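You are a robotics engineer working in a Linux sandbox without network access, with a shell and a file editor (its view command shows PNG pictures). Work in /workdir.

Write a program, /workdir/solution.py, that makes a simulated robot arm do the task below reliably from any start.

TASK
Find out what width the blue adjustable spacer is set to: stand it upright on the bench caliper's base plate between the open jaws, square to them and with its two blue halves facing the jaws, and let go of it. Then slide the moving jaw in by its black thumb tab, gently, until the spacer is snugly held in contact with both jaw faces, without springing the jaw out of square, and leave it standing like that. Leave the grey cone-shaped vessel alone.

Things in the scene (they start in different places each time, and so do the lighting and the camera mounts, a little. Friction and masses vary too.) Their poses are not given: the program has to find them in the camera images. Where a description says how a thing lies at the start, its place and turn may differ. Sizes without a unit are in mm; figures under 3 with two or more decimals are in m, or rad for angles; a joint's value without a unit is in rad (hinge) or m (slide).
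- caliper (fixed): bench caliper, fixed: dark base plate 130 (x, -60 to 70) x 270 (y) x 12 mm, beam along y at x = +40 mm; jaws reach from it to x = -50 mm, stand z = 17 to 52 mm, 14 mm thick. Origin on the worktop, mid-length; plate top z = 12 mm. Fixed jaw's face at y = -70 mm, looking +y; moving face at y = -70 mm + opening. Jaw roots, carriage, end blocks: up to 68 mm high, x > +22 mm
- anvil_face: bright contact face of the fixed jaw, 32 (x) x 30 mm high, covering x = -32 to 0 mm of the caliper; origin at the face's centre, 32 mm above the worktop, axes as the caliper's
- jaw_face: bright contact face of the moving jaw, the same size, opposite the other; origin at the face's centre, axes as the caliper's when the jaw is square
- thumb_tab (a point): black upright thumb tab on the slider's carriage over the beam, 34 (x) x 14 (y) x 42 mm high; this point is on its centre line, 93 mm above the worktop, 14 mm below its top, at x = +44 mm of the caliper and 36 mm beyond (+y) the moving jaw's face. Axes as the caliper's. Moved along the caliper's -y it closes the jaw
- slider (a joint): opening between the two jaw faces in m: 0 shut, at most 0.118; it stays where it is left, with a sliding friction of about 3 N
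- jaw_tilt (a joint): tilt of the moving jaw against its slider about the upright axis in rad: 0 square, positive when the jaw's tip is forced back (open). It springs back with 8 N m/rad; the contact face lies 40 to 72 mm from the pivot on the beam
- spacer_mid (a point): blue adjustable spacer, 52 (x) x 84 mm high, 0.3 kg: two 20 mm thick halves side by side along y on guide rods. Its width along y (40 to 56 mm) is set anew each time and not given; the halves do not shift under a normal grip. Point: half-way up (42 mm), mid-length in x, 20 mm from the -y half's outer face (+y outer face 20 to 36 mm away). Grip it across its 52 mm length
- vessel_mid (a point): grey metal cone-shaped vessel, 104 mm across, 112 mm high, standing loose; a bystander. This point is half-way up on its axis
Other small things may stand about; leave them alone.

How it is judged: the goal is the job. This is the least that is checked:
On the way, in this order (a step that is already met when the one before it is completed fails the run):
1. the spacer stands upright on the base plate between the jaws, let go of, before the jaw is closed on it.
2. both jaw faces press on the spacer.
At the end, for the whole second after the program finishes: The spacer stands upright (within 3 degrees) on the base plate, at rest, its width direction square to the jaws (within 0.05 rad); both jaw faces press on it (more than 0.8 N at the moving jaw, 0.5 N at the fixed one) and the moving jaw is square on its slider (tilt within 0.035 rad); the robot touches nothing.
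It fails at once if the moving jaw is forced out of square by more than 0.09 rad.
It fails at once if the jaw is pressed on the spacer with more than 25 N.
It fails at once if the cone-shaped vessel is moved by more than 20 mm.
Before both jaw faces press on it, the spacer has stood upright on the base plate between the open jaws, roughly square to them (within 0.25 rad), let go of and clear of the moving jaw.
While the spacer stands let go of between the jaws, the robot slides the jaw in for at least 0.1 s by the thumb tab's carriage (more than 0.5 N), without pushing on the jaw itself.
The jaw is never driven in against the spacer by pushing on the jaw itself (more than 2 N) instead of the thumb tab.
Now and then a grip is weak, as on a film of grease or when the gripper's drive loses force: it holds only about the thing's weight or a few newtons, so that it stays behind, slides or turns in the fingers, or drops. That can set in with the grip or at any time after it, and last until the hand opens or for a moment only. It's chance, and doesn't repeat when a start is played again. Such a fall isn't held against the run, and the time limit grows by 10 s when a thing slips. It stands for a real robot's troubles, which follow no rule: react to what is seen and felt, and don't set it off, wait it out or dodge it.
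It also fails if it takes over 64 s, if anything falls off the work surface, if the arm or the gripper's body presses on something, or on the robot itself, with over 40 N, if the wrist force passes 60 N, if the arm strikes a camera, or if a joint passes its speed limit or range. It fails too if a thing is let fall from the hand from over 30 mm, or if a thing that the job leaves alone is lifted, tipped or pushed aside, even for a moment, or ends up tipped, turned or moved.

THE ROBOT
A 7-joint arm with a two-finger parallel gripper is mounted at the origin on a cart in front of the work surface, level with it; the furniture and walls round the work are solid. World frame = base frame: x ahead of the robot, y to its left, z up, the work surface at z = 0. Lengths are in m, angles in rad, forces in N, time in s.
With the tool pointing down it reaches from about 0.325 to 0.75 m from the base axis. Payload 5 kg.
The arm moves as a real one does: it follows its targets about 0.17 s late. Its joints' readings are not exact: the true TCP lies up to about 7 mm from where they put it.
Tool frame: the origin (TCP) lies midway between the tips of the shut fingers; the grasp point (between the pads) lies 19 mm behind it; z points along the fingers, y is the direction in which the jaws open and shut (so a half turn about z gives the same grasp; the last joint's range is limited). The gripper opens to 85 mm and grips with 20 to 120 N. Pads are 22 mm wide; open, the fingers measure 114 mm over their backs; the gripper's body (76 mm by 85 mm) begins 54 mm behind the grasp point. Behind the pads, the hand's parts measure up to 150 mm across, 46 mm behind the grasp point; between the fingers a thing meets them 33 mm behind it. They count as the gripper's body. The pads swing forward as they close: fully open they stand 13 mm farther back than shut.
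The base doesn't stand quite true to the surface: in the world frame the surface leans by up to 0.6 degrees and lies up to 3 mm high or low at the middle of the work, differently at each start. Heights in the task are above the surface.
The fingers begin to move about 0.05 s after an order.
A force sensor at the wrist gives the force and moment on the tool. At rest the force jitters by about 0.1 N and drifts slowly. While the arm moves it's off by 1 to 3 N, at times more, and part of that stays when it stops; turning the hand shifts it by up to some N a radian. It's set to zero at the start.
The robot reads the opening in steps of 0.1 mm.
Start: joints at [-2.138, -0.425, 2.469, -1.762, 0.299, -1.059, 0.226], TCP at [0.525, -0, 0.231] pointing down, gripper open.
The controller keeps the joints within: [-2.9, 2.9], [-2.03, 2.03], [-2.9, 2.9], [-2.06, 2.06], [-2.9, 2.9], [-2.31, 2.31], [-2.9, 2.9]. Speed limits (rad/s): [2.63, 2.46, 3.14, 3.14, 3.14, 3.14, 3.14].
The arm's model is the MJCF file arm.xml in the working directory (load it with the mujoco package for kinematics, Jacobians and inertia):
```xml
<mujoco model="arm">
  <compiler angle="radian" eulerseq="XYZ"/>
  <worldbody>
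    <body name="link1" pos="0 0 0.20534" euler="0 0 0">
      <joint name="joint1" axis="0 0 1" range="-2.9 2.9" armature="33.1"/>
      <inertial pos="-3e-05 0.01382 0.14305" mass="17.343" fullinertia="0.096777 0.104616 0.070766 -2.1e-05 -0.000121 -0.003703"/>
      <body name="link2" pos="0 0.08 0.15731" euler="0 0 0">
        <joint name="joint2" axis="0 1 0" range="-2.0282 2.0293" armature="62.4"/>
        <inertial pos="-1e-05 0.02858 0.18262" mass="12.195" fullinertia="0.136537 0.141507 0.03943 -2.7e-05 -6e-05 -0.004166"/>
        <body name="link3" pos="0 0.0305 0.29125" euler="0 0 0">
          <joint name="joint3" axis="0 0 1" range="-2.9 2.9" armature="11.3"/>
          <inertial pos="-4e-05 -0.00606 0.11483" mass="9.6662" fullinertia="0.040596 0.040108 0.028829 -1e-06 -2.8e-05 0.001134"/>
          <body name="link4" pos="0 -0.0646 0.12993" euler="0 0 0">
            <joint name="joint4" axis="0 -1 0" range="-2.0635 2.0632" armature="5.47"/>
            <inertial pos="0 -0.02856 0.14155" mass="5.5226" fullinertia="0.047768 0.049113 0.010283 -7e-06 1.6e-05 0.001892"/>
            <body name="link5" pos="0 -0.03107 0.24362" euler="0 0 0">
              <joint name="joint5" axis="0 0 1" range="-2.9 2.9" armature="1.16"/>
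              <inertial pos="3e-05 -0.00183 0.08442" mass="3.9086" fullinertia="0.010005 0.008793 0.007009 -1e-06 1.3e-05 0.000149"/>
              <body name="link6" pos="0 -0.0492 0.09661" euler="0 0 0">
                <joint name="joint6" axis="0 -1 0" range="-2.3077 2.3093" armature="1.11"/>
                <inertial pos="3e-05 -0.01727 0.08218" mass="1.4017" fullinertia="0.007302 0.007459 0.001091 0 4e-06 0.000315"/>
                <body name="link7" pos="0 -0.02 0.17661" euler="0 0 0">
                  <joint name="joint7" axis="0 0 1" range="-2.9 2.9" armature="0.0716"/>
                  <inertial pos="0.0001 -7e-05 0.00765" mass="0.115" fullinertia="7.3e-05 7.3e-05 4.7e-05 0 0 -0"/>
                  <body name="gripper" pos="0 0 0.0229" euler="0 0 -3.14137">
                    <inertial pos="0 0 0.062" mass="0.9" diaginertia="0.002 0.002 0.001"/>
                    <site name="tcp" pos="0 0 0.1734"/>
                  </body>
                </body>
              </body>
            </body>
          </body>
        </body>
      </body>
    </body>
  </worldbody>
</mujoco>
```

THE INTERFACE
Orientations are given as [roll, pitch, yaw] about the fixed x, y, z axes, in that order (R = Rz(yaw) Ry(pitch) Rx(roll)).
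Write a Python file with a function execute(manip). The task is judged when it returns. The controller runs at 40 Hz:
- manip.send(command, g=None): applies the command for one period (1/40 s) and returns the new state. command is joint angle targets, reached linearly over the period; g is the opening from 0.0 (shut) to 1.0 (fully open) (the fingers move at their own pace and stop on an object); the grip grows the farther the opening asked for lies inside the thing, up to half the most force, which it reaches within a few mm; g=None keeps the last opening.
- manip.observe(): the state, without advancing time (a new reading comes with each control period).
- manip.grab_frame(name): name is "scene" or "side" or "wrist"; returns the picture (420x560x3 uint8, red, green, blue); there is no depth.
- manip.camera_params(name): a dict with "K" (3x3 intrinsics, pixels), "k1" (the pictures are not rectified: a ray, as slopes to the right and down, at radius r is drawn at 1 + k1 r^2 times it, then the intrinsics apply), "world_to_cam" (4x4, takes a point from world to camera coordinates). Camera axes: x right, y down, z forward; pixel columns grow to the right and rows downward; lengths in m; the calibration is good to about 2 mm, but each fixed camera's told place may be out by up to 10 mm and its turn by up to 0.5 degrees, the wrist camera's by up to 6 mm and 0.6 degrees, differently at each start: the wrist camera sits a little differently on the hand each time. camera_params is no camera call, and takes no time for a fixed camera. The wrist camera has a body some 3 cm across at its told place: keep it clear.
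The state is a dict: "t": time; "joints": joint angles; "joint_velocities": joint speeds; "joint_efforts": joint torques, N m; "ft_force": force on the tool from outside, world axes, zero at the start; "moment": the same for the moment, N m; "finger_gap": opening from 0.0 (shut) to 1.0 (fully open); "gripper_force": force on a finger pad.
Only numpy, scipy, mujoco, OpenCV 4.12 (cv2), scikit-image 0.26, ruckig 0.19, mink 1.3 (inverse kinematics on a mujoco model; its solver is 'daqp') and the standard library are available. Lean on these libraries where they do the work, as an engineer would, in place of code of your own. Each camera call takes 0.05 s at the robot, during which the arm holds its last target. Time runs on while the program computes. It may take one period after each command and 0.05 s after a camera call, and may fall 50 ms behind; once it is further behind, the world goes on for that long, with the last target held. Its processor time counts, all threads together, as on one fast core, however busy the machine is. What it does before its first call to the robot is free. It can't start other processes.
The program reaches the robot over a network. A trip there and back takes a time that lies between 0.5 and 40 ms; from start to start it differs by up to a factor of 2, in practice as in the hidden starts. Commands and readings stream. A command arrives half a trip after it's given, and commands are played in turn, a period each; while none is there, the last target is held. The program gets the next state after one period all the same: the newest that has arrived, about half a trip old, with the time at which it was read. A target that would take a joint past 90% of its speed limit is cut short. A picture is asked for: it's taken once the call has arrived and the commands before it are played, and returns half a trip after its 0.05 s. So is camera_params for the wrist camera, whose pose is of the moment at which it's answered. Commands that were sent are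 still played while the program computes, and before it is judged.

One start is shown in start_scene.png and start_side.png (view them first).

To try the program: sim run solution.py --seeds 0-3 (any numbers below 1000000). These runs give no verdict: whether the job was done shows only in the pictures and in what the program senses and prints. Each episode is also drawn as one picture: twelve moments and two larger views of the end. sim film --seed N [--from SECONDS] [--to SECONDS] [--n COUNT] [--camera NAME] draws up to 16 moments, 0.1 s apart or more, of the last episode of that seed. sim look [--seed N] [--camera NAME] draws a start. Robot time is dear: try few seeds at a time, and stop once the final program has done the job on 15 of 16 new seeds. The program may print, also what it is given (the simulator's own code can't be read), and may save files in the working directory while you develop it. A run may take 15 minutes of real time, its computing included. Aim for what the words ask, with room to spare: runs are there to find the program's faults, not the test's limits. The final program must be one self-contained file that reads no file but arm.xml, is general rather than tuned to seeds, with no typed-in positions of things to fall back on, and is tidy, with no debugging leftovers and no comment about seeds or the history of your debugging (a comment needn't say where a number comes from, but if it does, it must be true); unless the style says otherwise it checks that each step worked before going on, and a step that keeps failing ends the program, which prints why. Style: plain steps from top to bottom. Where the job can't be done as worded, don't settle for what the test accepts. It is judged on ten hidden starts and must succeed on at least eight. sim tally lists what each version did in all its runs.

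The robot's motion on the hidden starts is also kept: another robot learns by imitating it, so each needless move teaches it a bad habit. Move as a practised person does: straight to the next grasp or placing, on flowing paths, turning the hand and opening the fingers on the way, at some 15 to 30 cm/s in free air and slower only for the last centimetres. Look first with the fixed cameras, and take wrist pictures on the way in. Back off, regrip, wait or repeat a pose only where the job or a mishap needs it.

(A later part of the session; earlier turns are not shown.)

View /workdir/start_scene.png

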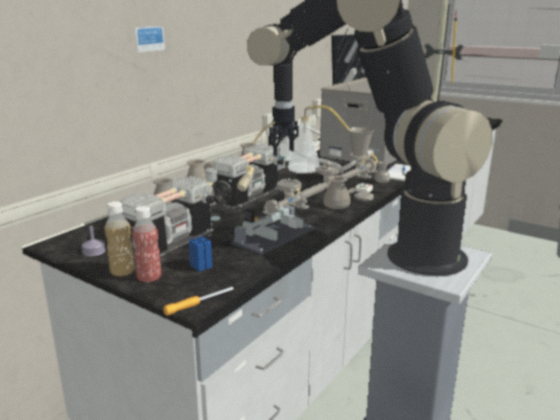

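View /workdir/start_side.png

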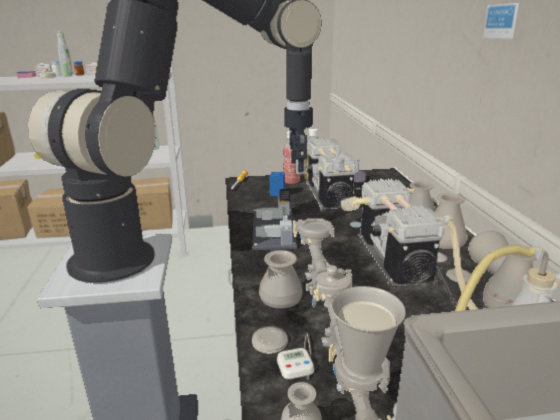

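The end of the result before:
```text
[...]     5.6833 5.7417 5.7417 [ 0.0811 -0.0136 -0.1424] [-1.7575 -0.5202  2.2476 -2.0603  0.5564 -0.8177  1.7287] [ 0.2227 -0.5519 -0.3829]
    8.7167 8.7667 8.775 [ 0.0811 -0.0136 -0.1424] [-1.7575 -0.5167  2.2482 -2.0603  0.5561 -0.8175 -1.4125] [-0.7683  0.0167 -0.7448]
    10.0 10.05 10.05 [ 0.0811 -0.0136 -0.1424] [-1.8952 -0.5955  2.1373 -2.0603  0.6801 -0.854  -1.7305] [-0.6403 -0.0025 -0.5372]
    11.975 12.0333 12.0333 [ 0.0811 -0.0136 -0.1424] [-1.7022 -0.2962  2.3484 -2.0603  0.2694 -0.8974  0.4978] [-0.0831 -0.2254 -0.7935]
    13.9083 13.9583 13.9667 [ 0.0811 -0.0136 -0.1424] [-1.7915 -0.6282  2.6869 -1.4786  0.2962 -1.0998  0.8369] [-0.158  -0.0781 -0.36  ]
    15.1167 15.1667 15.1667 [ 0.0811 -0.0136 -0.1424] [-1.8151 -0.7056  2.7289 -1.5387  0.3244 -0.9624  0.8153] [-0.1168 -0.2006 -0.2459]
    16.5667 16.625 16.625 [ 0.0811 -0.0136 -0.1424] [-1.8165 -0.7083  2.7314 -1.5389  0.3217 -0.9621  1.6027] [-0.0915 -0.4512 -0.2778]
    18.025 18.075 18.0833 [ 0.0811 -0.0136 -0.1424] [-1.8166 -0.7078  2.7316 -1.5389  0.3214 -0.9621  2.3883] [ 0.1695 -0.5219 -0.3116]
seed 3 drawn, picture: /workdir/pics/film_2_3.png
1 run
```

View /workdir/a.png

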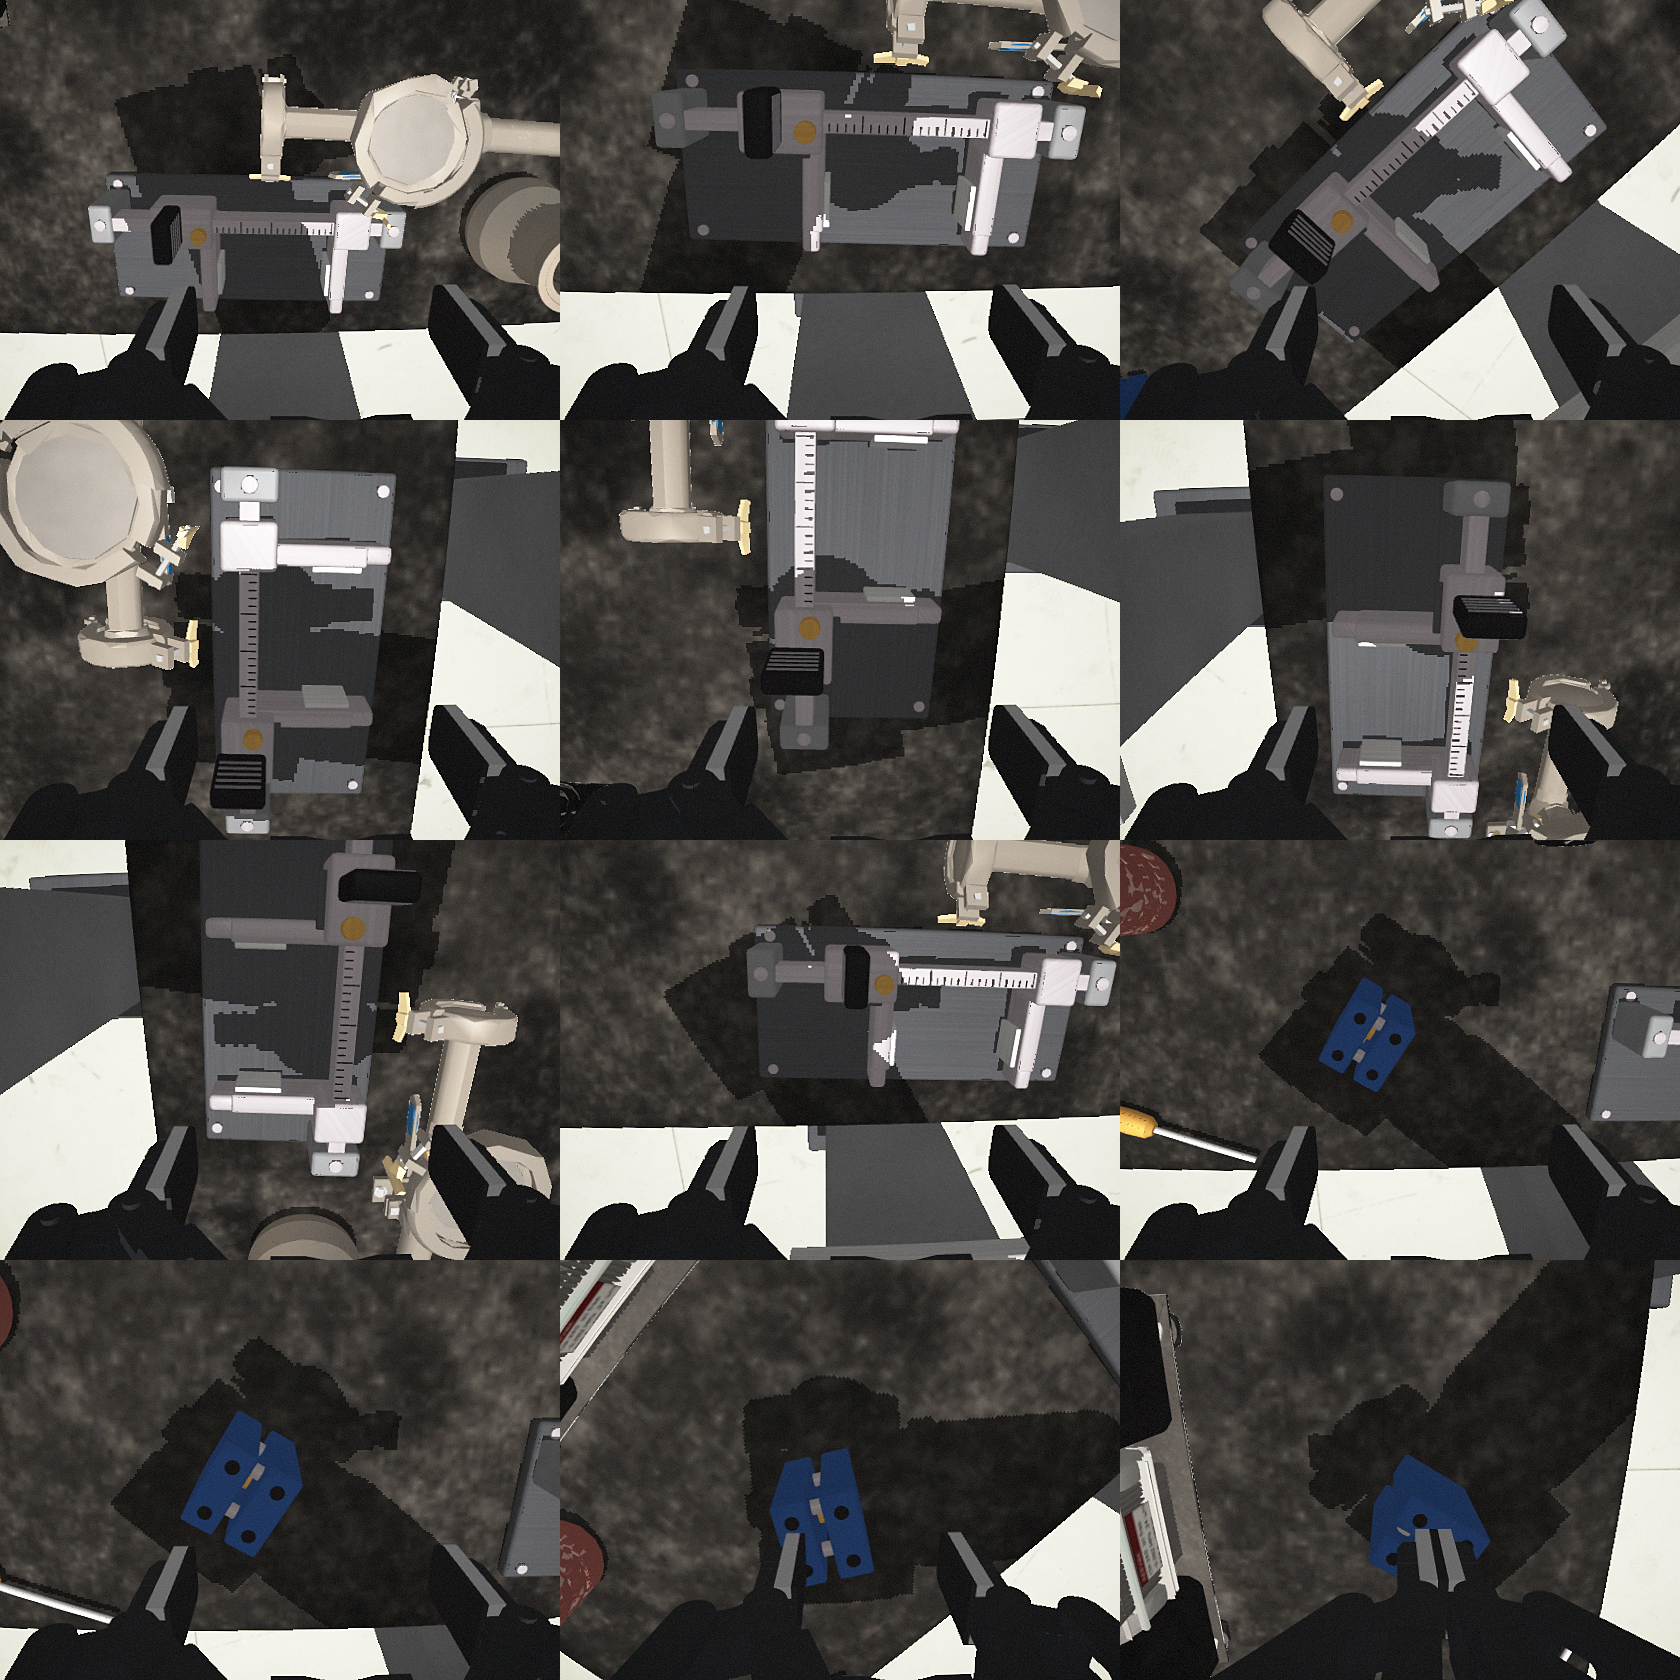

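```bash
cd /workdir; cat > dev/kin.py <<'E'
import numpy as np, mujoco, pickle
from scipy.optimize import least_squares
from scipy.spatial.transform import Rotation as Rot
np.set_printoptions(precision=2,suppress=True,linewidth=200)
m=mujoco.MjModel.from_xml_path('arm.xml');d=mujoco.MjData(m)
def fk(q):
    d.qpos[:]=q;mujoco.mj_kinematics(m,d);return d.site_xpos[0].copy(),d.site_xmat[0].reshape(3,3).copy()
q0=np.array([-2.138, -0.425, 2.469, -1.762, 0.299, -1.059, 0.226])
s,l=pickle.load(open('data/p1.pkl','rb'))
for x in s: print(np.round(x['T'][:3,3]*1000,1),x['T'][:3,2])
for p in [(0.37,-0.2,.07),(0.38,-0.15,.07),(.42,-.3,.07),(.42,0.03,.08),(.42,0.03,.16),(.46,.15,.08),(.37,.35,.07),(.52,.4,.07),(.52,.4,.16)]:
    print(p); q=q0[1:].copy()
    for j1 in (-2.9,-2.7,-2.5,-2.3,-2.1,-1.9,-1.7):
        def r(x):
            P,R=fk([j1,*x]);return np.r_[P-p,Rot.from_matrix(R@np.diag([1,-1,-1.])).as_rotvec()]
        o=least_squares(r,q0[1:]);print('  ',j1,o.x,round(o.cost,5), d.xpos[4])
E
python dev/kin.py
```

View /workdir/pics/film_2_3.png

```text
[524.8  -0.1 231.2] [-0. -0. -1.]
[524.8  -0.  231.2] [-0. -0. -1.]
[524.8  -0.  231.2] [-0. -0. -1.]
[433.4  46.8 165.2] [ 0.01  0.03 -1.  ]
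[451.4  40.1 159.9] [ 0. -0. -1.]
[451.8   0.9 160.6] [ 0.  0. -1.]
[451.4  80.3 160.1] [ 0. -0. -1.]
[451.6  81.1 160.6] [ 0.  0. -1.]
[451.9   2.  160.7] [ 0.  0. -1.]
[446.4  96.5 198.1] [-0.01 -0.01 -1.  ]
[492.9 346.  201.5] [ 0.  0. -1.]
[493.2 346.6 141.4] [ 0.  0. -1.]
[493.2 345.6 139.8] [-0. -0. -1.]
[493.2 345.6 140. ] [ 0.  0. -1.]
[493.2 345.6 140. ] [-0. -0. -1.]
[493.2 345.6 140. ] [-0.  0. -1.]
(0.37, -0.2, 0.07)
   -2.9 [-0.41  3.11 -2.28  0.03 -0.45  0.19] 0.0 [ 0.2  -0.13  0.75]
   -2.7 [-0.47  2.83 -2.27  0.33 -0.44 -0.14] 0.0 [ 0.23 -0.08  0.75]
   -2.5 [-0.76  2.33 -2.18  0.99 -0.64 -0.9 ] 0.0 [0.3  0.03 0.7 ]
   -2.3 [-0.76  2.15 -2.25  1.04 -0.71 -0.9 ] 0.00121 [0.28 0.09 0.71]
   -2.1 [-0.13  2.3  -2.51  0.16 -0.53  0.06] 0.00317 [ 0.14 -0.07  0.79]
   -1.9 [ 0.7   2.19 -2.6  -0.65 -1.07  0.75] 0.00184 [ 0.04 -0.34  0.65]
   -1.7 [ 1.08  2.1  -2.53 -0.88 -1.44  0.91] 1e-05 [ 0.09 -0.41  0.51]
(0.38, -0.15, 0.07)
   -2.9 [-0.38  3.28 -2.31 -0.12 -0.46  0.48] 0.0 [ 0.2  -0.13  0.75]
   -2.7 [-0.4   3.04 -2.33  0.09 -0.42  0.26] 0.0 [ 0.22 -0.09  0.75]
   -2.5 [-0.49  2.73 -2.3   0.46 -0.43 -0.15] 0.0 [ 0.24 -0.03  0.75]
   -2.3 [-0.98  2.07 -2.19  1.27 -0.86 -1.08] 5e-05 [0.32 0.14 0.65]
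   -2.1 [-0.5   2.26 -2.37  0.73 -0.56 -0.43] 0.00176 [0.21 0.06 0.76]
   -1.9 [ 0.19  2.28 -2.62 -0.26 -0.65  0.59] 0.00254 [ 0.1  -0.17  0.77]
   -1.7 [ 0.89  2.17 -2.6  -0.75 -1.24  0.98] 0.00058 [ 0.1  -0.38  0.59]
(0.42, -0.3, 0.07)
   -2.9 [-0.7   2.67 -1.9   0.51 -0.66 -0.55] 0.0 [ 0.28 -0.1   0.7 ]
   -2.7 [-1.21  1.97 -1.84  1.29 -1.11 -1.25] 4e-05 [0.39 0.04 0.57]
   -2.5 [-1.01  2.03 -2.    1.15 -0.95 -1.09] 0.00331 [0.35 0.08 0.63]
   -2.3 [-0.49  2.17 -2.22  0.59 -0.69 -0.54] 0.00922 [0.21 0.02 0.76]
   -2.1 [ 0.5   2.13 -2.45 -0.52 -1.    0.37] 0.00954 [-0.   -0.29  0.71]
   -1.9 [ 1.06  2.03 -2.37 -0.91 -1.46  0.56] 0.00347 [ 0.   -0.42  0.52]
   -1.7 [ 1.24  1.96 -2.23 -1.07 -1.65  0.61] 8e-05 [ 0.08 -0.43  0.44]
(0.42, 0.03, 0.08)
   -2.9 [-0.44  3.75 -2.15 -0.4  -0.66  1.12] 0.0 [ 0.25 -0.11  0.73]
   -2.7 [-0.4   3.53 -2.2  -0.27 -0.59  1.03] 0.0 [ 0.24 -0.07  0.74]
   -2.5 [-0.38  3.31 -2.24 -0.12 -0.52  0.9 ] 0.0 [ 0.24 -0.04  0.75]
   -2.3 [-0.39  3.07 -2.27  0.06 -0.48  0.72] 0.0 [ 0.23 -0.    0.75]
   -2.1 [-0.45  2.78 -2.27  0.34 -0.47  0.41] 0.0 [0.23 0.06 0.75]
   -1.9 [-0.83  2.2  -2.16  1.08 -0.74 -0.44] 0.0 [0.23 0.21 0.69]
   -1.7 [-0.62  2.19 -2.28  0.86 -0.65 -0.15] 0.00131 [0.17 0.18 0.74]
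(0.42, 0.03, 0.16)
   -2.9 [-0.29  3.74 -2.03 -0.21 -0.88  0.95] 0.0 [ 0.19 -0.12  0.76]
   -2.7 [-0.25  3.52 -2.09 -0.12 -0.83  0.89] 0.0 [ 0.19 -0.1   0.77]
   -2.5 [-0.21  3.3  -2.14 -0.05 -0.79  0.83] 0.0 [ 0.18 -0.08  0.77]
   -2.3 [-0.19  3.08 -2.19  0.02 -0.77  0.76] 0.0 [ 0.18 -0.06  0.78]
   -2.1 [-0.18  2.84 -2.23  0.08 -0.75  0.68] 0.0 [ 0.18 -0.04  0.78]
   -1.9 [-0.19  2.57 -2.25  0.16 -0.73  0.56] 0.0 [ 0.17 -0.01  0.78]
   -1.7 [-0.4   2.16 -2.21  0.49 -0.76  0.13] 1e-05 [0.16 0.1  0.77]
(0.46, 0.15, 0.08)
   -2.9 [-0.62  3.98 -1.88 -0.58 -0.9   1.36] 0.0 [ 0.31 -0.08  0.68]
   -2.7 [-0.55  3.73 -1.93 -0.42 -0.78  1.26] 0.0 [ 0.3  -0.04  0.7 ]
   -2.5 [-0.51  3.49 -1.98 -0.26 -0.7   1.15] 0.0 [ 0.28 -0.    0.72]
   -2.3 [-0.5   3.24 -2.02 -0.08 -0.63  1.  ] 0.0 [0.27 0.04 0.73]
   -2.1 [-0.52  2.98 -2.04  0.15 -0.59  0.78] 0.0 [0.25 0.09 0.73]
   -1.9 [-0.63  2.65 -2.02  0.5  -0.62  0.41] 0.0 [0.23 0.16 0.72]
   -1.7 [-1.1   2.   -1.95  1.23 -1.03 -0.31] 9e-05 [0.18 0.33 0.61]
(0.37, 0.35, 0.07)
   -2.9 [-1.29  4.91 -1.69 -1.27 -1.73  1.98] 0.0 [0.43 0.01 0.42]
   -2.7 [-0.86  4.34 -1.73 -0.86 -1.18  1.89] 0.0 [0.38 0.03 0.59]
   -2.5 [-0.71  4.03 -1.79 -0.66 -0.97  1.8 ] 0.0 [0.34 0.07 0.65]
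   -2.3 [-0.62  3.76 -1.84 -0.48 -0.83  1.7 ] 0.0 [0.31 0.1  0.68]
   -2.1 [-0.58  3.51 -1.89 -0.3  -0.73  1.58] 0.0 [0.27 0.13 0.7 ]
   -1.9 [-0.56  3.26 -1.93 -0.1  -0.66  1.42] 0.0 [0.24 0.16 0.71]
   -1.7 [-0.59  2.98 -1.95  0.15 -0.62  1.18] 0.0 [0.2  0.2  0.72]
(0.52, 0.4, 0.07)
   -2.9 [-1.4   4.97 -1.29 -1.47 -1.84  1.57] 0.00138 [0.44 0.01 0.37]
   -2.7 [-1.16  4.5  -1.14 -1.11 -1.56  1.53] 0.0 [0.42 0.06 0.47]
   -2.5 [-0.95  3.96 -1.22 -0.68 -1.25  1.45] 0.0 [0.39 0.1  0.57]
   -2.3 [-0.87  3.58 -1.28 -0.37 -1.08  1.32] 0.0 [0.35 0.14 0.61]
   -2.1 [-0.85  3.23 -1.32 -0.08 -0.97  1.14] 0.0 [0.31 0.19 0.64]
   -1.9 [-0.9   2.85 -1.34  0.29 -0.94  0.88] 0.0 [0.27 0.25 0.64]
   -1.7 [-1.17  2.24 -1.3   0.94 -1.11  0.43] 0.0 [0.2  0.35 0.57]
(0.52, 0.4, 0.16)
   -2.9 [-1.25  5.   -1.25 -1.35 -1.91  1.57] 0.00171 [0.43 0.01 0.43]
   -2.7 [-1.08  4.62 -1.04 -1.1  -1.74  1.5 ] 0.0 [0.41 0.07 0.5 ]
   -2.5 [-0.85  4.   -1.12 -0.62 -1.42  1.4 ] 0.0 [0.37 0.09 0.6 ]
   -2.3 [-0.77  3.59 -1.18 -0.32 -1.26  1.28] 0.0 [0.33 0.12 0.65]
   -2.1 [-0.74  3.23 -1.24 -0.06 -1.16  1.13] 0.0 [0.3  0.16 0.67]
   -1.9 [-0.78  2.85 -1.27  0.23 -1.12  0.93] 0.0 [0.25 0.21 0.67]
   -1.7 [-1.01  2.26 -1.25  0.77 -1.22  0.54] 0.0 [0.19 0.31 0.63]
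```

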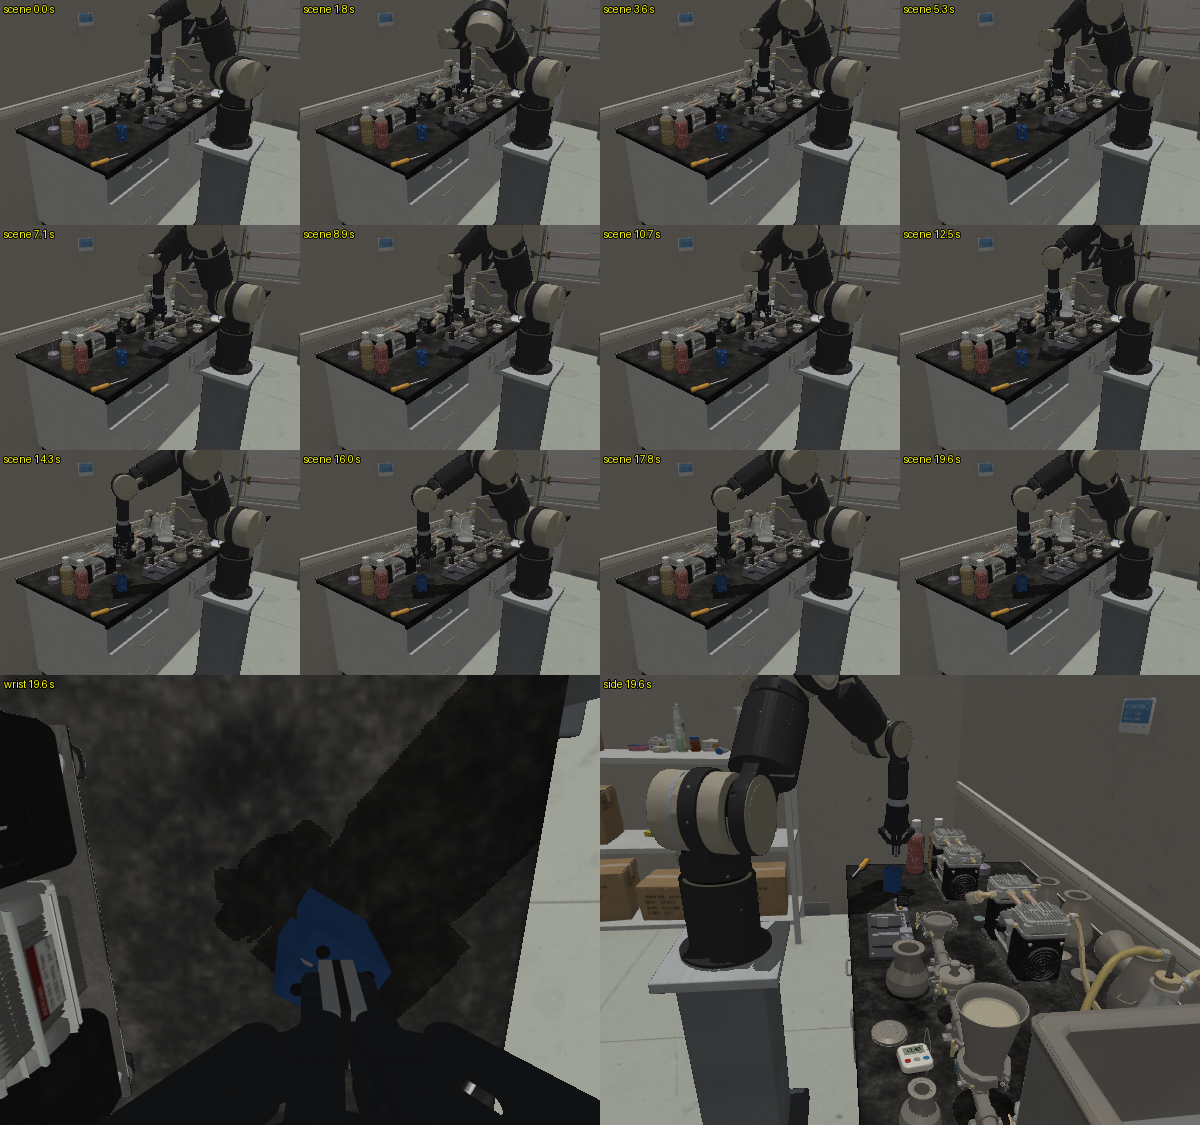

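```bash
cd /workdir; cat > dev/kin2.py <<'E'
import numpy as np, mujoco
from scipy.spatial.transform import Rotation as Rot
np.set_printoptions(precision=2,suppress=True,linewidth=200)
m=mujoco.MjModel.from_xml_path('arm.xml');d=mujoco.MjData(m)
def fk(q):
    d.qpos[:]=q;mujoco.mj_kinematics(m,d);mujoco.mj_comPos(m,d);J=np.zeros((6,7));mujoco.mj_jacSite(m,d,J[:3],J[3:],0);return d.site_xpos[0].copy(),d.site_xmat[0].reshape(3,3).copy(),J
def ik(q,p):
    for _ in range(30):
        P,R,J=fk(q);e=np.r_[p-P,Rot.from_matrix(np.diag([1,-1,-1.])@R.T).as_rotvec()]
        q=q+np.linalg.pinv(J)@e*0.5
    return q
q0=np.array([-2.138, -0.425, 2.469, -1.762, 0.299, -1.059, 0.226])
for p in [(.525,0,.231),(.42,0.03,.08),(0.38,-0.17,.07)]:
    print(p);q=q0.copy()
    for a in np.linspace(0,1,20): q=ik(q,np.array((.525,0,.231))*(1-a)+a*np.array(p))
    n0=np.array([1,0,-1,0,0,0,0.])
    for k in range(200):
        P,R,J=fk(q);n=np.linalg.svd(J)[2][-1];n*=np.sign(n@n0);n0=n
        if k%8==0: print('  ',q,d.xpos[4],np.linalg.svd(J)[1][-1].round(3))
        q=ik(q+0.05*n,np.array(p))
E
python dev/kin2.py
```

```text
(0.525, 0, 0.231)
   [-2.14 -0.43  2.47 -1.76  0.3  -1.06  0.23] [0.21 0.03 0.76] 0.137
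   [-2.04 -0.55  2.23 -1.74  0.49 -1.09  0.02] [0.21 0.09 0.75] 0.147
   [-2.02 -0.71  2.03 -1.71  0.69 -1.17 -0.18] [0.23 0.15 0.72] 0.17
   [-2.04 -0.9   1.85 -1.67  0.9  -1.29 -0.37] [0.24 0.2  0.67] 0.187
   [-2.08 -1.09  1.67 -1.63  1.09 -1.46 -0.52] [0.27 0.24 0.62] 0.196
   [-2.16 -1.27  1.48 -1.59  1.27 -1.65 -0.63] [0.3  0.26 0.55] 0.198
   [-2.25 -1.44  1.28 -1.55  1.44 -1.86 -0.7 ] [0.33 0.26 0.48] 0.196
   [-2.37 -1.59  1.06 -1.51  1.62 -2.07 -0.72] [0.36 0.24 0.41] 0.191
   [-2.5  -1.69  0.84 -1.47  1.82 -2.28 -0.69] [0.38 0.2  0.36] 0.184
   [-2.63 -1.75  0.62 -1.43  2.04 -2.45 -0.6 ] [0.4  0.16 0.32] 0.183
   [-2.74 -1.78  0.41 -1.41  2.29 -2.59 -0.46] [0.4  0.11 0.3 ] 0.189
   [-2.84 -1.78  0.24 -1.41  2.57 -2.7  -0.28] [0.41 0.08 0.29] 0.197
   [-2.92 -1.78  0.1  -1.42  2.86 -2.77 -0.07] [0.41 0.05 0.28] 0.2
   [-2.98 -1.77 -0.   -1.45  3.15 -2.83  0.17] [0.42 0.02 0.28] 0.195
   [-3.04 -1.76 -0.08 -1.49  3.45 -2.86  0.41] [ 0.42 -0.    0.28] 0.18
   [-3.1  -1.75 -0.15 -1.53  3.75 -2.88  0.65] [ 0.41 -0.03  0.28] 0.155
   [-3.17 -1.73 -0.22 -1.55  4.05 -2.86  0.89] [ 0.41 -0.06  0.28] 0.125
   [-3.27 -1.68 -0.33 -1.56  4.35 -2.79  1.09] [ 0.41 -0.1   0.3 ] 0.104
   [-3.39 -1.59 -0.51 -1.53  4.6  -2.63  1.2 ] [ 0.39 -0.16  0.32] 0.117
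   [-3.51 -1.46 -0.72 -1.5   4.8  -2.42  1.23] [ 0.37 -0.21  0.37] 0.149
   [-3.58 -1.3  -0.94 -1.47  4.98 -2.2   1.2 ] [ 0.35 -0.24  0.43] 0.175
   [-3.62 -1.12 -1.16 -1.45  5.15 -1.99  1.16] [ 0.32 -0.26  0.49] 0.188
   [-3.61 -0.95 -1.4  -1.44  5.32 -1.79  1.1 ] [ 0.29 -0.26  0.56] 0.191
   [-3.55 -0.79 -1.64 -1.45  5.5  -1.61  1.02] [ 0.27 -0.24  0.61] 0.189
   [-3.44 -0.65 -1.91 -1.47  5.67 -1.45  0.94] [ 0.25 -0.22  0.66] 0.189
(0.42, 0.03, 0.08)
   [-2.03 -0.5   2.66 -2.25  0.5  -0.49  0.23] [0.23 0.08 0.75] 0.145
   [-1.96 -0.6   2.49 -2.21  0.72 -0.55 -0.02] [0.23 0.13 0.73] 0.152
   [-1.92 -0.72  2.33 -2.18  0.93 -0.64 -0.27] [0.23 0.17 0.71] 0.163
   [-1.9  -0.87  2.16 -2.15  1.12 -0.78 -0.49] [0.23 0.23 0.67] 0.171
   [-1.89 -1.06  2.   -2.13  1.29 -0.97 -0.68] [0.24 0.28 0.62] 0.18
   [-1.91 -1.27  1.83 -2.11  1.43 -1.2  -0.81] [0.25 0.32 0.55] 0.193
   [-1.95 -1.48  1.66 -2.09  1.54 -1.45 -0.9 ] [0.26 0.34 0.46] 0.207
   [-2.02 -1.69  1.48 -2.08  1.63 -1.71 -0.94] [0.28 0.34 0.38] 0.216
   [-2.11 -1.88  1.28 -2.05  1.72 -1.96 -0.95] [0.3  0.31 0.29] 0.216
   [-2.23 -2.03  1.05 -2.02  1.83 -2.2  -0.9 ] [0.31 0.27 0.23] 0.202
   [-2.37 -2.13  0.81 -1.98  1.96 -2.41 -0.81] [0.32 0.22 0.18] 0.185
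   [-2.51 -2.18  0.58 -1.95  2.13 -2.59 -0.67] [0.33 0.17 0.15] 0.179
   [-2.64 -2.2   0.37 -1.93  2.35 -2.72 -0.47] [0.33 0.13 0.13] 0.191
   [-2.74 -2.2   0.21 -1.93  2.59 -2.81 -0.24] [0.34 0.09 0.13] 0.217
   [-2.81 -2.19  0.09 -1.95  2.86 -2.88  0.01] [0.34 0.07 0.12] 0.242
   [-2.87 -2.19  0.   -1.98  3.14 -2.94  0.27] [0.34 0.05 0.12] 0.233
   [-2.92 -2.18 -0.06 -2.02  3.42 -2.98  0.53] [0.34 0.03 0.12] 0.199
   [-2.96 -2.18 -0.09 -2.07  3.71 -3.01  0.8 ] [0.35 0.02 0.12] 0.153
   [-3.01 -2.17 -0.11 -2.1   4.01 -3.02  1.06] [ 0.35 -0.    0.12] 0.104
   [-3.08 -2.16 -0.14 -2.12  4.31 -3.01  1.31] [ 0.35 -0.03  0.12] 0.062
   [-3.22 -2.11 -0.28 -2.1   4.57 -2.9   1.49] [ 0.35 -0.08  0.13] 0.055
   [-3.39 -2.   -0.5  -2.05  4.71 -2.69  1.54] [ 0.35 -0.14  0.16] 0.093
   [-3.53 -1.84 -0.71 -2.01  4.82 -2.46  1.54] [ 0.34 -0.21  0.21] 0.138
   [-3.63 -1.66 -0.91 -1.98  4.92 -2.21  1.53] [ 0.33 -0.26  0.28] 0.179
   [-3.69 -1.45 -1.1  -1.97  5.02 -1.95  1.5 ] [ 0.32 -0.29  0.36] 0.21
(0.38, -0.17, 0.07)
   [-2.57 -0.5   2.75 -2.27  0.44 -0.44 -0.18] [ 0.24 -0.05  0.74] 0.148
   [-2.49 -0.58  2.58 -2.24  0.66 -0.49 -0.44] [ 0.26 -0.01  0.73] 0.151
   [-2.44 -0.68  2.42 -2.21  0.88 -0.57 -0.69] [0.28 0.03 0.72] 0.157
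   [-2.41 -0.82  2.26 -2.18  1.08 -0.69 -0.93] [0.3  0.07 0.69] 0.164
   [-2.39 -0.99  2.09 -2.15  1.26 -0.86 -1.13] [0.33 0.11 0.64] 0.171
   [-2.39 -1.19  1.92 -2.14  1.41 -1.08 -1.28] [0.36 0.15 0.58] 0.183
   [-2.42 -1.41  1.76 -2.12  1.52 -1.33 -1.38] [0.39 0.17 0.49] 0.198
   [-2.47 -1.62  1.58 -2.11  1.62 -1.59 -1.44] [0.4  0.18 0.41] 0.211
   [-2.55 -1.82  1.39 -2.09  1.71 -1.85 -1.45] [0.41 0.15 0.32] 0.217
   [-2.66 -1.99  1.17 -2.06  1.8  -2.1  -1.43] [0.4  0.11 0.25] 0.209
   [-2.79 -2.12  0.93 -2.02  1.91 -2.32 -1.35] [0.39 0.07 0.19] 0.19
   [-2.93 -2.19  0.69 -1.99  2.06 -2.51 -1.23] [0.37 0.02 0.15] 0.178
   [-3.07 -2.22  0.47 -1.96  2.25 -2.66 -1.05] [ 0.36 -0.03  0.13] 0.182
   [-3.18 -2.23  0.28 -1.95  2.48 -2.77 -0.84] [ 0.34 -0.06  0.12] 0.202
   [-3.27 -2.23  0.14 -1.96  2.74 -2.85 -0.6 ] [ 0.33 -0.09  0.11] 0.232
   [-3.33 -2.22  0.04 -1.99  3.01 -2.91 -0.34] [ 0.32 -0.11  0.11] 0.241
   [-3.39 -2.21 -0.04 -2.03  3.29 -2.95 -0.08] [ 0.32 -0.13  0.11] 0.215
   [-3.44 -2.21 -0.08 -2.07  3.58 -2.99  0.19] [ 0.31 -0.14  0.11] 0.172
   [-3.49 -2.2  -0.11 -2.1   3.88 -3.01  0.45] [ 0.3  -0.16  0.11] 0.124
   [-3.55 -2.19 -0.14 -2.13  4.18 -3.01  0.71] [ 0.29 -0.18  0.11] 0.079
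   [-3.66 -2.16 -0.23 -2.13  4.46 -2.94  0.93] [ 0.27 -0.21  0.12] 0.054
   [-3.83 -2.07 -0.43 -2.08  4.65 -2.76  1.03] [ 0.24 -0.27  0.14] 0.079
   [-3.98 -1.92 -0.65 -2.04  4.77 -2.54  1.05] [ 0.21 -0.32  0.18] 0.122
   [-4.1  -1.75 -0.85 -2.01  4.87 -2.29  1.05] [ 0.18 -0.37  0.24] 0.165
   [-4.17 -1.55 -1.05 -1.99  4.97 -2.03  1.03] [ 0.15 -0.4   0.32] 0.2
```

```bash
cd /workdir; cat > dev/kin3.py <<'E'
import numpy as np, mujoco
from scipy.optimize import least_squares
from scipy.spatial.transform import Rotation as Rot
np.set_printoptions(precision=2,suppress=True,linewidth=200)
m=mujoco.MjModel.from_xml_path('arm.xml');d=mujoco.MjData(m)
def fk(q):
    d.qpos[:]=q;mujoco.mj_kinematics(m,d);return d.site_xpos[0].copy(),d.site_xmat[0].reshape(3,3).copy()
q0=np.array([-2.138, -0.425, 2.469, -1.762, 0.299, -1.059, 0.226])
def ik(p,j1):
    def r(x):
        P,R=fk([j1,*x]);return np.r_[P-p,Rot.from_matrix(R@np.diag([1,-1,-1.])).as_rotvec()]
    az=np.arctan2(p[1],p[0])
    o=least_squares(r,[0.5,az-j1,-1.8,0,-1,0]);return np.r_[j1,o.x],o.cost
for p in [(0.37,-0.2,.07),(0.37,-0.15,.07),(0.37,-0.15,.16),(.42,-.3,.07),(.41,0.0,.07),(.41,0.0,.16),(.46,.15,.08),(.37,.35,.07),(.52,.4,.07),(.52,.4,.16)]:
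    print(p)
    for j1 in (-1.2,-.9,-.6,-.3,0,.3,.6):
        q,c=ik(p,j1);print('  ',q,round(c,5), d.xpos[4])
for p,j1 in [((.4,-.2,.16),-.4),((.45,.35,.16),.3),((.45,.35,.16),-.2)]:
    q,c=ik(p,j1);print(p,q)
    for a in np.linspace(0,1,9):
        P,R=fk(q0+a*(q-q0));print(P,R[:,2],np.arctan2(R[1,0],R[0,0]).round(2))
E
python dev/kin3.py
```

```text
(0.37, -0.2, 0.07)
   [-1.2   0.42  1.08 -2.37 -0.63 -0.66  0.36] 0.0 [ 0.16 -0.18  0.72]
   [-0.9   0.42  0.68 -2.25 -0.47 -0.61  0.12] 0.0 [ 0.18 -0.13  0.73]
   [-0.6   0.47  0.3  -2.11 -0.24 -0.59 -0.13] 0.0 [ 0.2  -0.08  0.73]
   [-0.3   0.58 -0.09 -1.93  0.08 -0.63 -0.44] 0.0 [ 0.23 -0.02  0.72]
   [ 0.    0.84 -0.6  -1.72  0.63 -0.78 -0.91] 0.0 [0.29 0.06 0.67]
   [ 0.3   1.25 -1.19 -1.67  1.25 -1.16 -1.24] 0.00167 [0.34 0.19 0.55]
   [ 0.6   1.09 -1.15 -1.83  1.14 -1.03 -1.01] 0.0116 [0.24 0.27 0.61]
(0.37, -0.15, 0.07)
   [-1.2   0.39  1.24 -2.48 -0.66 -0.64  0.57] 0.0 [ 0.16 -0.17  0.73]
   [-0.9   0.38  0.82 -2.36 -0.52 -0.58  0.33] 0.0 [ 0.18 -0.11  0.74]
   [-0.6   0.42  0.44 -2.23 -0.33 -0.56  0.09] 0.0 [ 0.19 -0.07  0.74]
   [-0.3   0.5   0.07 -2.07 -0.06 -0.57 -0.19] 0.0 [ 0.21 -0.02  0.73]
   [ 0.    0.67 -0.36 -1.88  0.37 -0.65 -0.58] 0.0 [0.24 0.05 0.71]
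   [ 0.3   1.27 -1.19 -1.67  1.28 -1.18 -1.25] 7e-05 [0.34 0.2  0.55]
   [ 0.6   1.15 -1.16 -1.8   1.2  -1.07 -1.02] 0.0058 [0.25 0.27 0.59]
(0.37, -0.15, 0.16)
   [-1.2   0.12  1.18 -2.3  -0.16 -0.8   0.09] 0.0 [ 0.12 -0.07  0.77]
   [-0.9   0.17  0.8  -2.21 -0.17 -0.82  0.01] 0.0 [ 0.12 -0.05  0.77]
   [-0.6   0.24  0.43 -2.1  -0.13 -0.83 -0.09] 0.0 [ 0.13 -0.03  0.77]
   [-0.3   0.32  0.06 -1.98 -0.03 -0.84 -0.22] 0.0 [0.15 0.   0.76]
   [ 0.    0.47 -0.33 -1.84  0.19 -0.87 -0.42] 0.0 [0.17 0.05 0.75]
   [ 0.3   0.99 -1.12 -1.61  0.96 -1.17 -1.05] 0.0 [0.28 0.17 0.64]
   [ 0.6   0.86 -1.12 -1.76  0.85 -1.08 -0.81] 0.0039 [0.19 0.23 0.68]
(0.42, -0.3, 0.07)
   [-1.2   0.59  0.94 -2.03 -0.65 -0.85  0.11] 0.0 [ 0.17 -0.23  0.68]
   [-0.9   0.59  0.53 -1.88 -0.42 -0.78 -0.14] 0.0 [ 0.21 -0.17  0.69]
   [-0.6   0.67  0.13 -1.71 -0.11 -0.77 -0.42] 0.0 [ 0.25 -0.11  0.69]
   [-0.3   0.86 -0.37 -1.49  0.37 -0.86 -0.8 ] 0.0 [ 0.3  -0.04  0.66]
   [ 0.    1.33 -1.18 -1.36  1.23 -1.24 -1.26] 0.00089 [0.39 0.09 0.52]
   [ 0.3   1.25 -1.18 -1.58  1.21 -1.15 -1.14] 0.0119 [0.34 0.19 0.55]
   [ 0.6   1.05 -1.14 -1.78  1.05 -1.01 -0.93] 0.03188 [0.23 0.26 0.62]
(0.41, 0.0, 0.07)
   [-1.2   0.96  2.05 -2.55 -0.86 -1.3   1.4 ] 0.0 [ 0.27 -0.3   0.56]
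   [-0.9   0.44  1.36 -2.47 -0.71 -0.7   1.02] 0.0 [ 0.22 -0.13  0.72]
   [-0.6   0.4   0.93 -2.37 -0.57 -0.61  0.78] 0.0 [ 0.21 -0.06  0.73]
   [-0.3   0.42  0.54 -2.24 -0.39 -0.58  0.54] 0.0 [ 0.21 -0.01  0.73]
   [ 0.    0.49  0.17 -2.08 -0.15 -0.58  0.27] 0.0 [0.21 0.05 0.73]
   [ 0.3   0.63 -0.23 -1.9   0.23 -0.64 -0.08] 0.0 [0.21 0.11 0.71]
   [ 0.6   1.02 -0.87 -1.68  0.95 -0.93 -0.65] 0.0 [0.24 0.24 0.63]
(0.41, 0.0, 0.16)
   [-1.2   0.14  1.73 -2.36 -0.19 -0.81  0.66] 0.0 [ 0.16 -0.07  0.77]
   [-0.9   0.15  1.3  -2.3  -0.19 -0.82  0.53] 0.0 [ 0.15 -0.04  0.77]
   [-0.6   0.18  0.91 -2.21 -0.2  -0.83  0.43] 0.0 [ 0.14 -0.01  0.77]
   [-0.3   0.24  0.53 -2.1  -0.16 -0.84  0.33] 0.0 [0.14 0.01 0.76]
   [ 0.    0.32  0.17 -1.98 -0.07 -0.85  0.2 ] 0.0 [0.14 0.05 0.76]
   [ 0.3   0.44 -0.22 -1.84  0.12 -0.87  0.02] 0.0 [0.15 0.09 0.75]
   [ 0.6   0.73 -0.76 -1.66  0.58 -0.99 -0.36] 0.0 [0.17 0.19 0.71]
(0.46, 0.15, 0.08)
   [-1.2   0.26  2.17 -2.47 -0.31 -0.82  1.19] 0.00651 [ 0.19 -0.09  0.76]
   [-0.9   1.07  2.03 -2.38 -0.91 -1.48  1.57] 0.00078 [ 0.36 -0.22  0.52]
   [-0.6   0.63  1.43 -2.25 -0.79 -0.97  1.32] 0.0 [ 0.31 -0.09  0.66]
   [-0.3   0.51  0.97 -2.13 -0.6  -0.8   1.05] 0.0 [ 0.26 -0.    0.7 ]
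   [ 0.    0.51  0.57 -2.   -0.4  -0.74  0.82] 0.0 [0.24 0.06 0.71]
   [ 0.3   0.58  0.18 -1.84 -0.15 -0.74  0.56] 0.0 [0.22 0.12 0.71]
   [ 0.6   0.74 -0.27 -1.64  0.25 -0.79  0.22] 0.0 [0.2  0.19 0.69]
(0.37, 0.35, 0.07)
   [-1.2  -1.11  2.   -1.95  1.23 -1.02  0.19] 0.00127 [0.   0.38 0.6 ]
   [-0.9  -0.4   2.19 -2.27  0.48 -0.67  0.95] 0.00905 [0.04 0.18 0.77]
   [-0.6   0.92  2.06 -2.42 -0.81 -1.33  1.91] 0.00535 [ 0.38 -0.09  0.57]
   [-0.3   1.25  1.96 -2.22 -1.08 -1.66  2.01] 0.0 [0.44 0.01 0.44]
   [ 0.    0.63  1.2  -2.12 -0.77 -0.92  1.64] 0.0 [0.3  0.09 0.67]
   [ 0.3   0.57  0.77 -1.99 -0.55 -0.79  1.39] 0.0 [0.23 0.14 0.69]
   [ 0.6   0.6   0.37 -1.84 -0.3  -0.76  1.13] 0.0 [0.18 0.19 0.7 ]
(0.52, 0.4, 0.07)
   [-1.2  -1.07  2.   -1.82  1.1  -1.02  0.36] 0.01702 [0.   0.37 0.62]
   [-0.9   0.09  2.11 -2.26 -0.15 -0.88  1.3 ] 0.03211 [0.17 0.01 0.78]
   [-0.6   1.16  1.95 -2.15 -1.04 -1.58  1.65] 0.01471 [ 0.41 -0.12  0.48]
   [-0.3   1.33  1.87 -1.85 -1.26 -1.77  1.62] 0.00164 [ 0.44 -0.    0.4 ]
   [ 0.    0.98  1.29 -1.58 -0.96 -1.33  1.42] 0.0 [0.38 0.09 0.55]
   [ 0.3   0.86  0.76 -1.4  -0.62 -1.13  1.16] 0.0 [0.31 0.16 0.61]
   [ 0.6   0.91  0.27 -1.18 -0.24 -1.08  0.89] 0.0 [0.26 0.23 0.61]
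(0.52, 0.4, 0.16)
   [-1.2  -0.77  2.03 -1.78  0.75 -1.05  0.57] 0.0133 [0.04 0.29 0.71]
   [-0.9   0.05  2.07 -2.09 -0.09 -1.02  1.21] 0.02225 [0.16 0.03 0.78]
   [-0.6   0.85  1.97 -2.04 -0.78 -1.49  1.58] 0.01182 [ 0.37 -0.09  0.6 ]
   [-0.3   1.12  1.9  -1.76 -1.06 -1.76  1.59] 0.0014 [0.43 0.01 0.49]
   [ 0.    0.84  1.32 -1.48 -0.81 -1.45  1.34] 0.0 [0.36 0.09 0.6 ]
   [ 0.3   0.75  0.79 -1.31 -0.53 -1.3   1.09] 0.0 [0.29 0.16 0.64]
   [ 0.6   0.81  0.28 -1.09 -0.21 -1.27  0.86] 0.0 [0.23 0.22 0.64]
(0.4, -0.2, 0.16) [-0.4   0.41  0.08 -1.84 -0.04 -0.9  -0.3 ]
[0.53 0.   0.23] [-0. -0. -1.] -0.0
[ 0.56 -0.02  0.3 ] [ 0.16  0.   -0.99] 0.02
[ 0.58 -0.04  0.35] [ 0.28  0.03 -0.96] 0.02
[ 0.58 -0.06  0.37] [ 0.34  0.07 -0.94] -0.0
[ 0.57 -0.09  0.35] [ 0.36  0.1  -0.93] -0.03
[ 0.55 -0.12  0.32] [ 0.33  0.12 -0.94] -0.05
[ 0.51 -0.14  0.26] [ 0.25  0.12 -0.96] -0.05
[ 0.46 -0.17  0.2 ] [ 0.14  0.08 -0.99] -0.03
[ 0.4  -0.2   0.16] [ 0.  0. -1.] 0.0
(0.45, 0.35, 0.16) [ 0.3   0.55  0.68 -1.64 -0.38 -1.09  1.09]
[0.53 0.   0.23] [-0. -0. -1.] -0.0
[0.56 0.06 0.3 ] [ 0.15  0.02 -0.99] 0.03
[0.57 0.12 0.36] [ 0.25  0.09 -0.96] 0.02
[0.58 0.17 0.38] [ 0.29  0.17 -0.94] -0.0
[0.57 0.21 0.38] [ 0.27  0.24 -0.93] -0.03
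[0.56 0.26 0.35] [ 0.21  0.27 -0.94] -0.05
[0.53 0.3  0.3 ] [ 0.12  0.24 -0.96] -0.05
[0.5  0.33 0.23] [ 0.04  0.15 -0.99] -0.03
[0.45 0.35 0.16] [ 0.  0. -1.] -0.0
(0.45, 0.35, 0.16) [-0.2   0.68  1.47 -1.86 -0.71 -1.28  1.48]
[0.53 0.   0.23] [-0. -0. -1.] -0.0
[0.54 0.04 0.29] [ 0.1  -0.01 -1.  ] 0.02
[0.54 0.09 0.33] [ 0.17  0.02 -0.99] 0.02
[0.55 0.13 0.35] [ 0.2   0.06 -0.98] 0.01
[0.54 0.16 0.35] [ 0.2   0.1  -0.97] -0.01
[0.54 0.21 0.33] [ 0.17  0.12 -0.98] -0.03
[0.52 0.25 0.28] [ 0.11  0.12 -0.99] -0.03
[0.49 0.3  0.23] [ 0.05  0.08 -1.  ] -0.02
[0.45 0.35 0.16] [ 0.  0. -1.] 0.0
```

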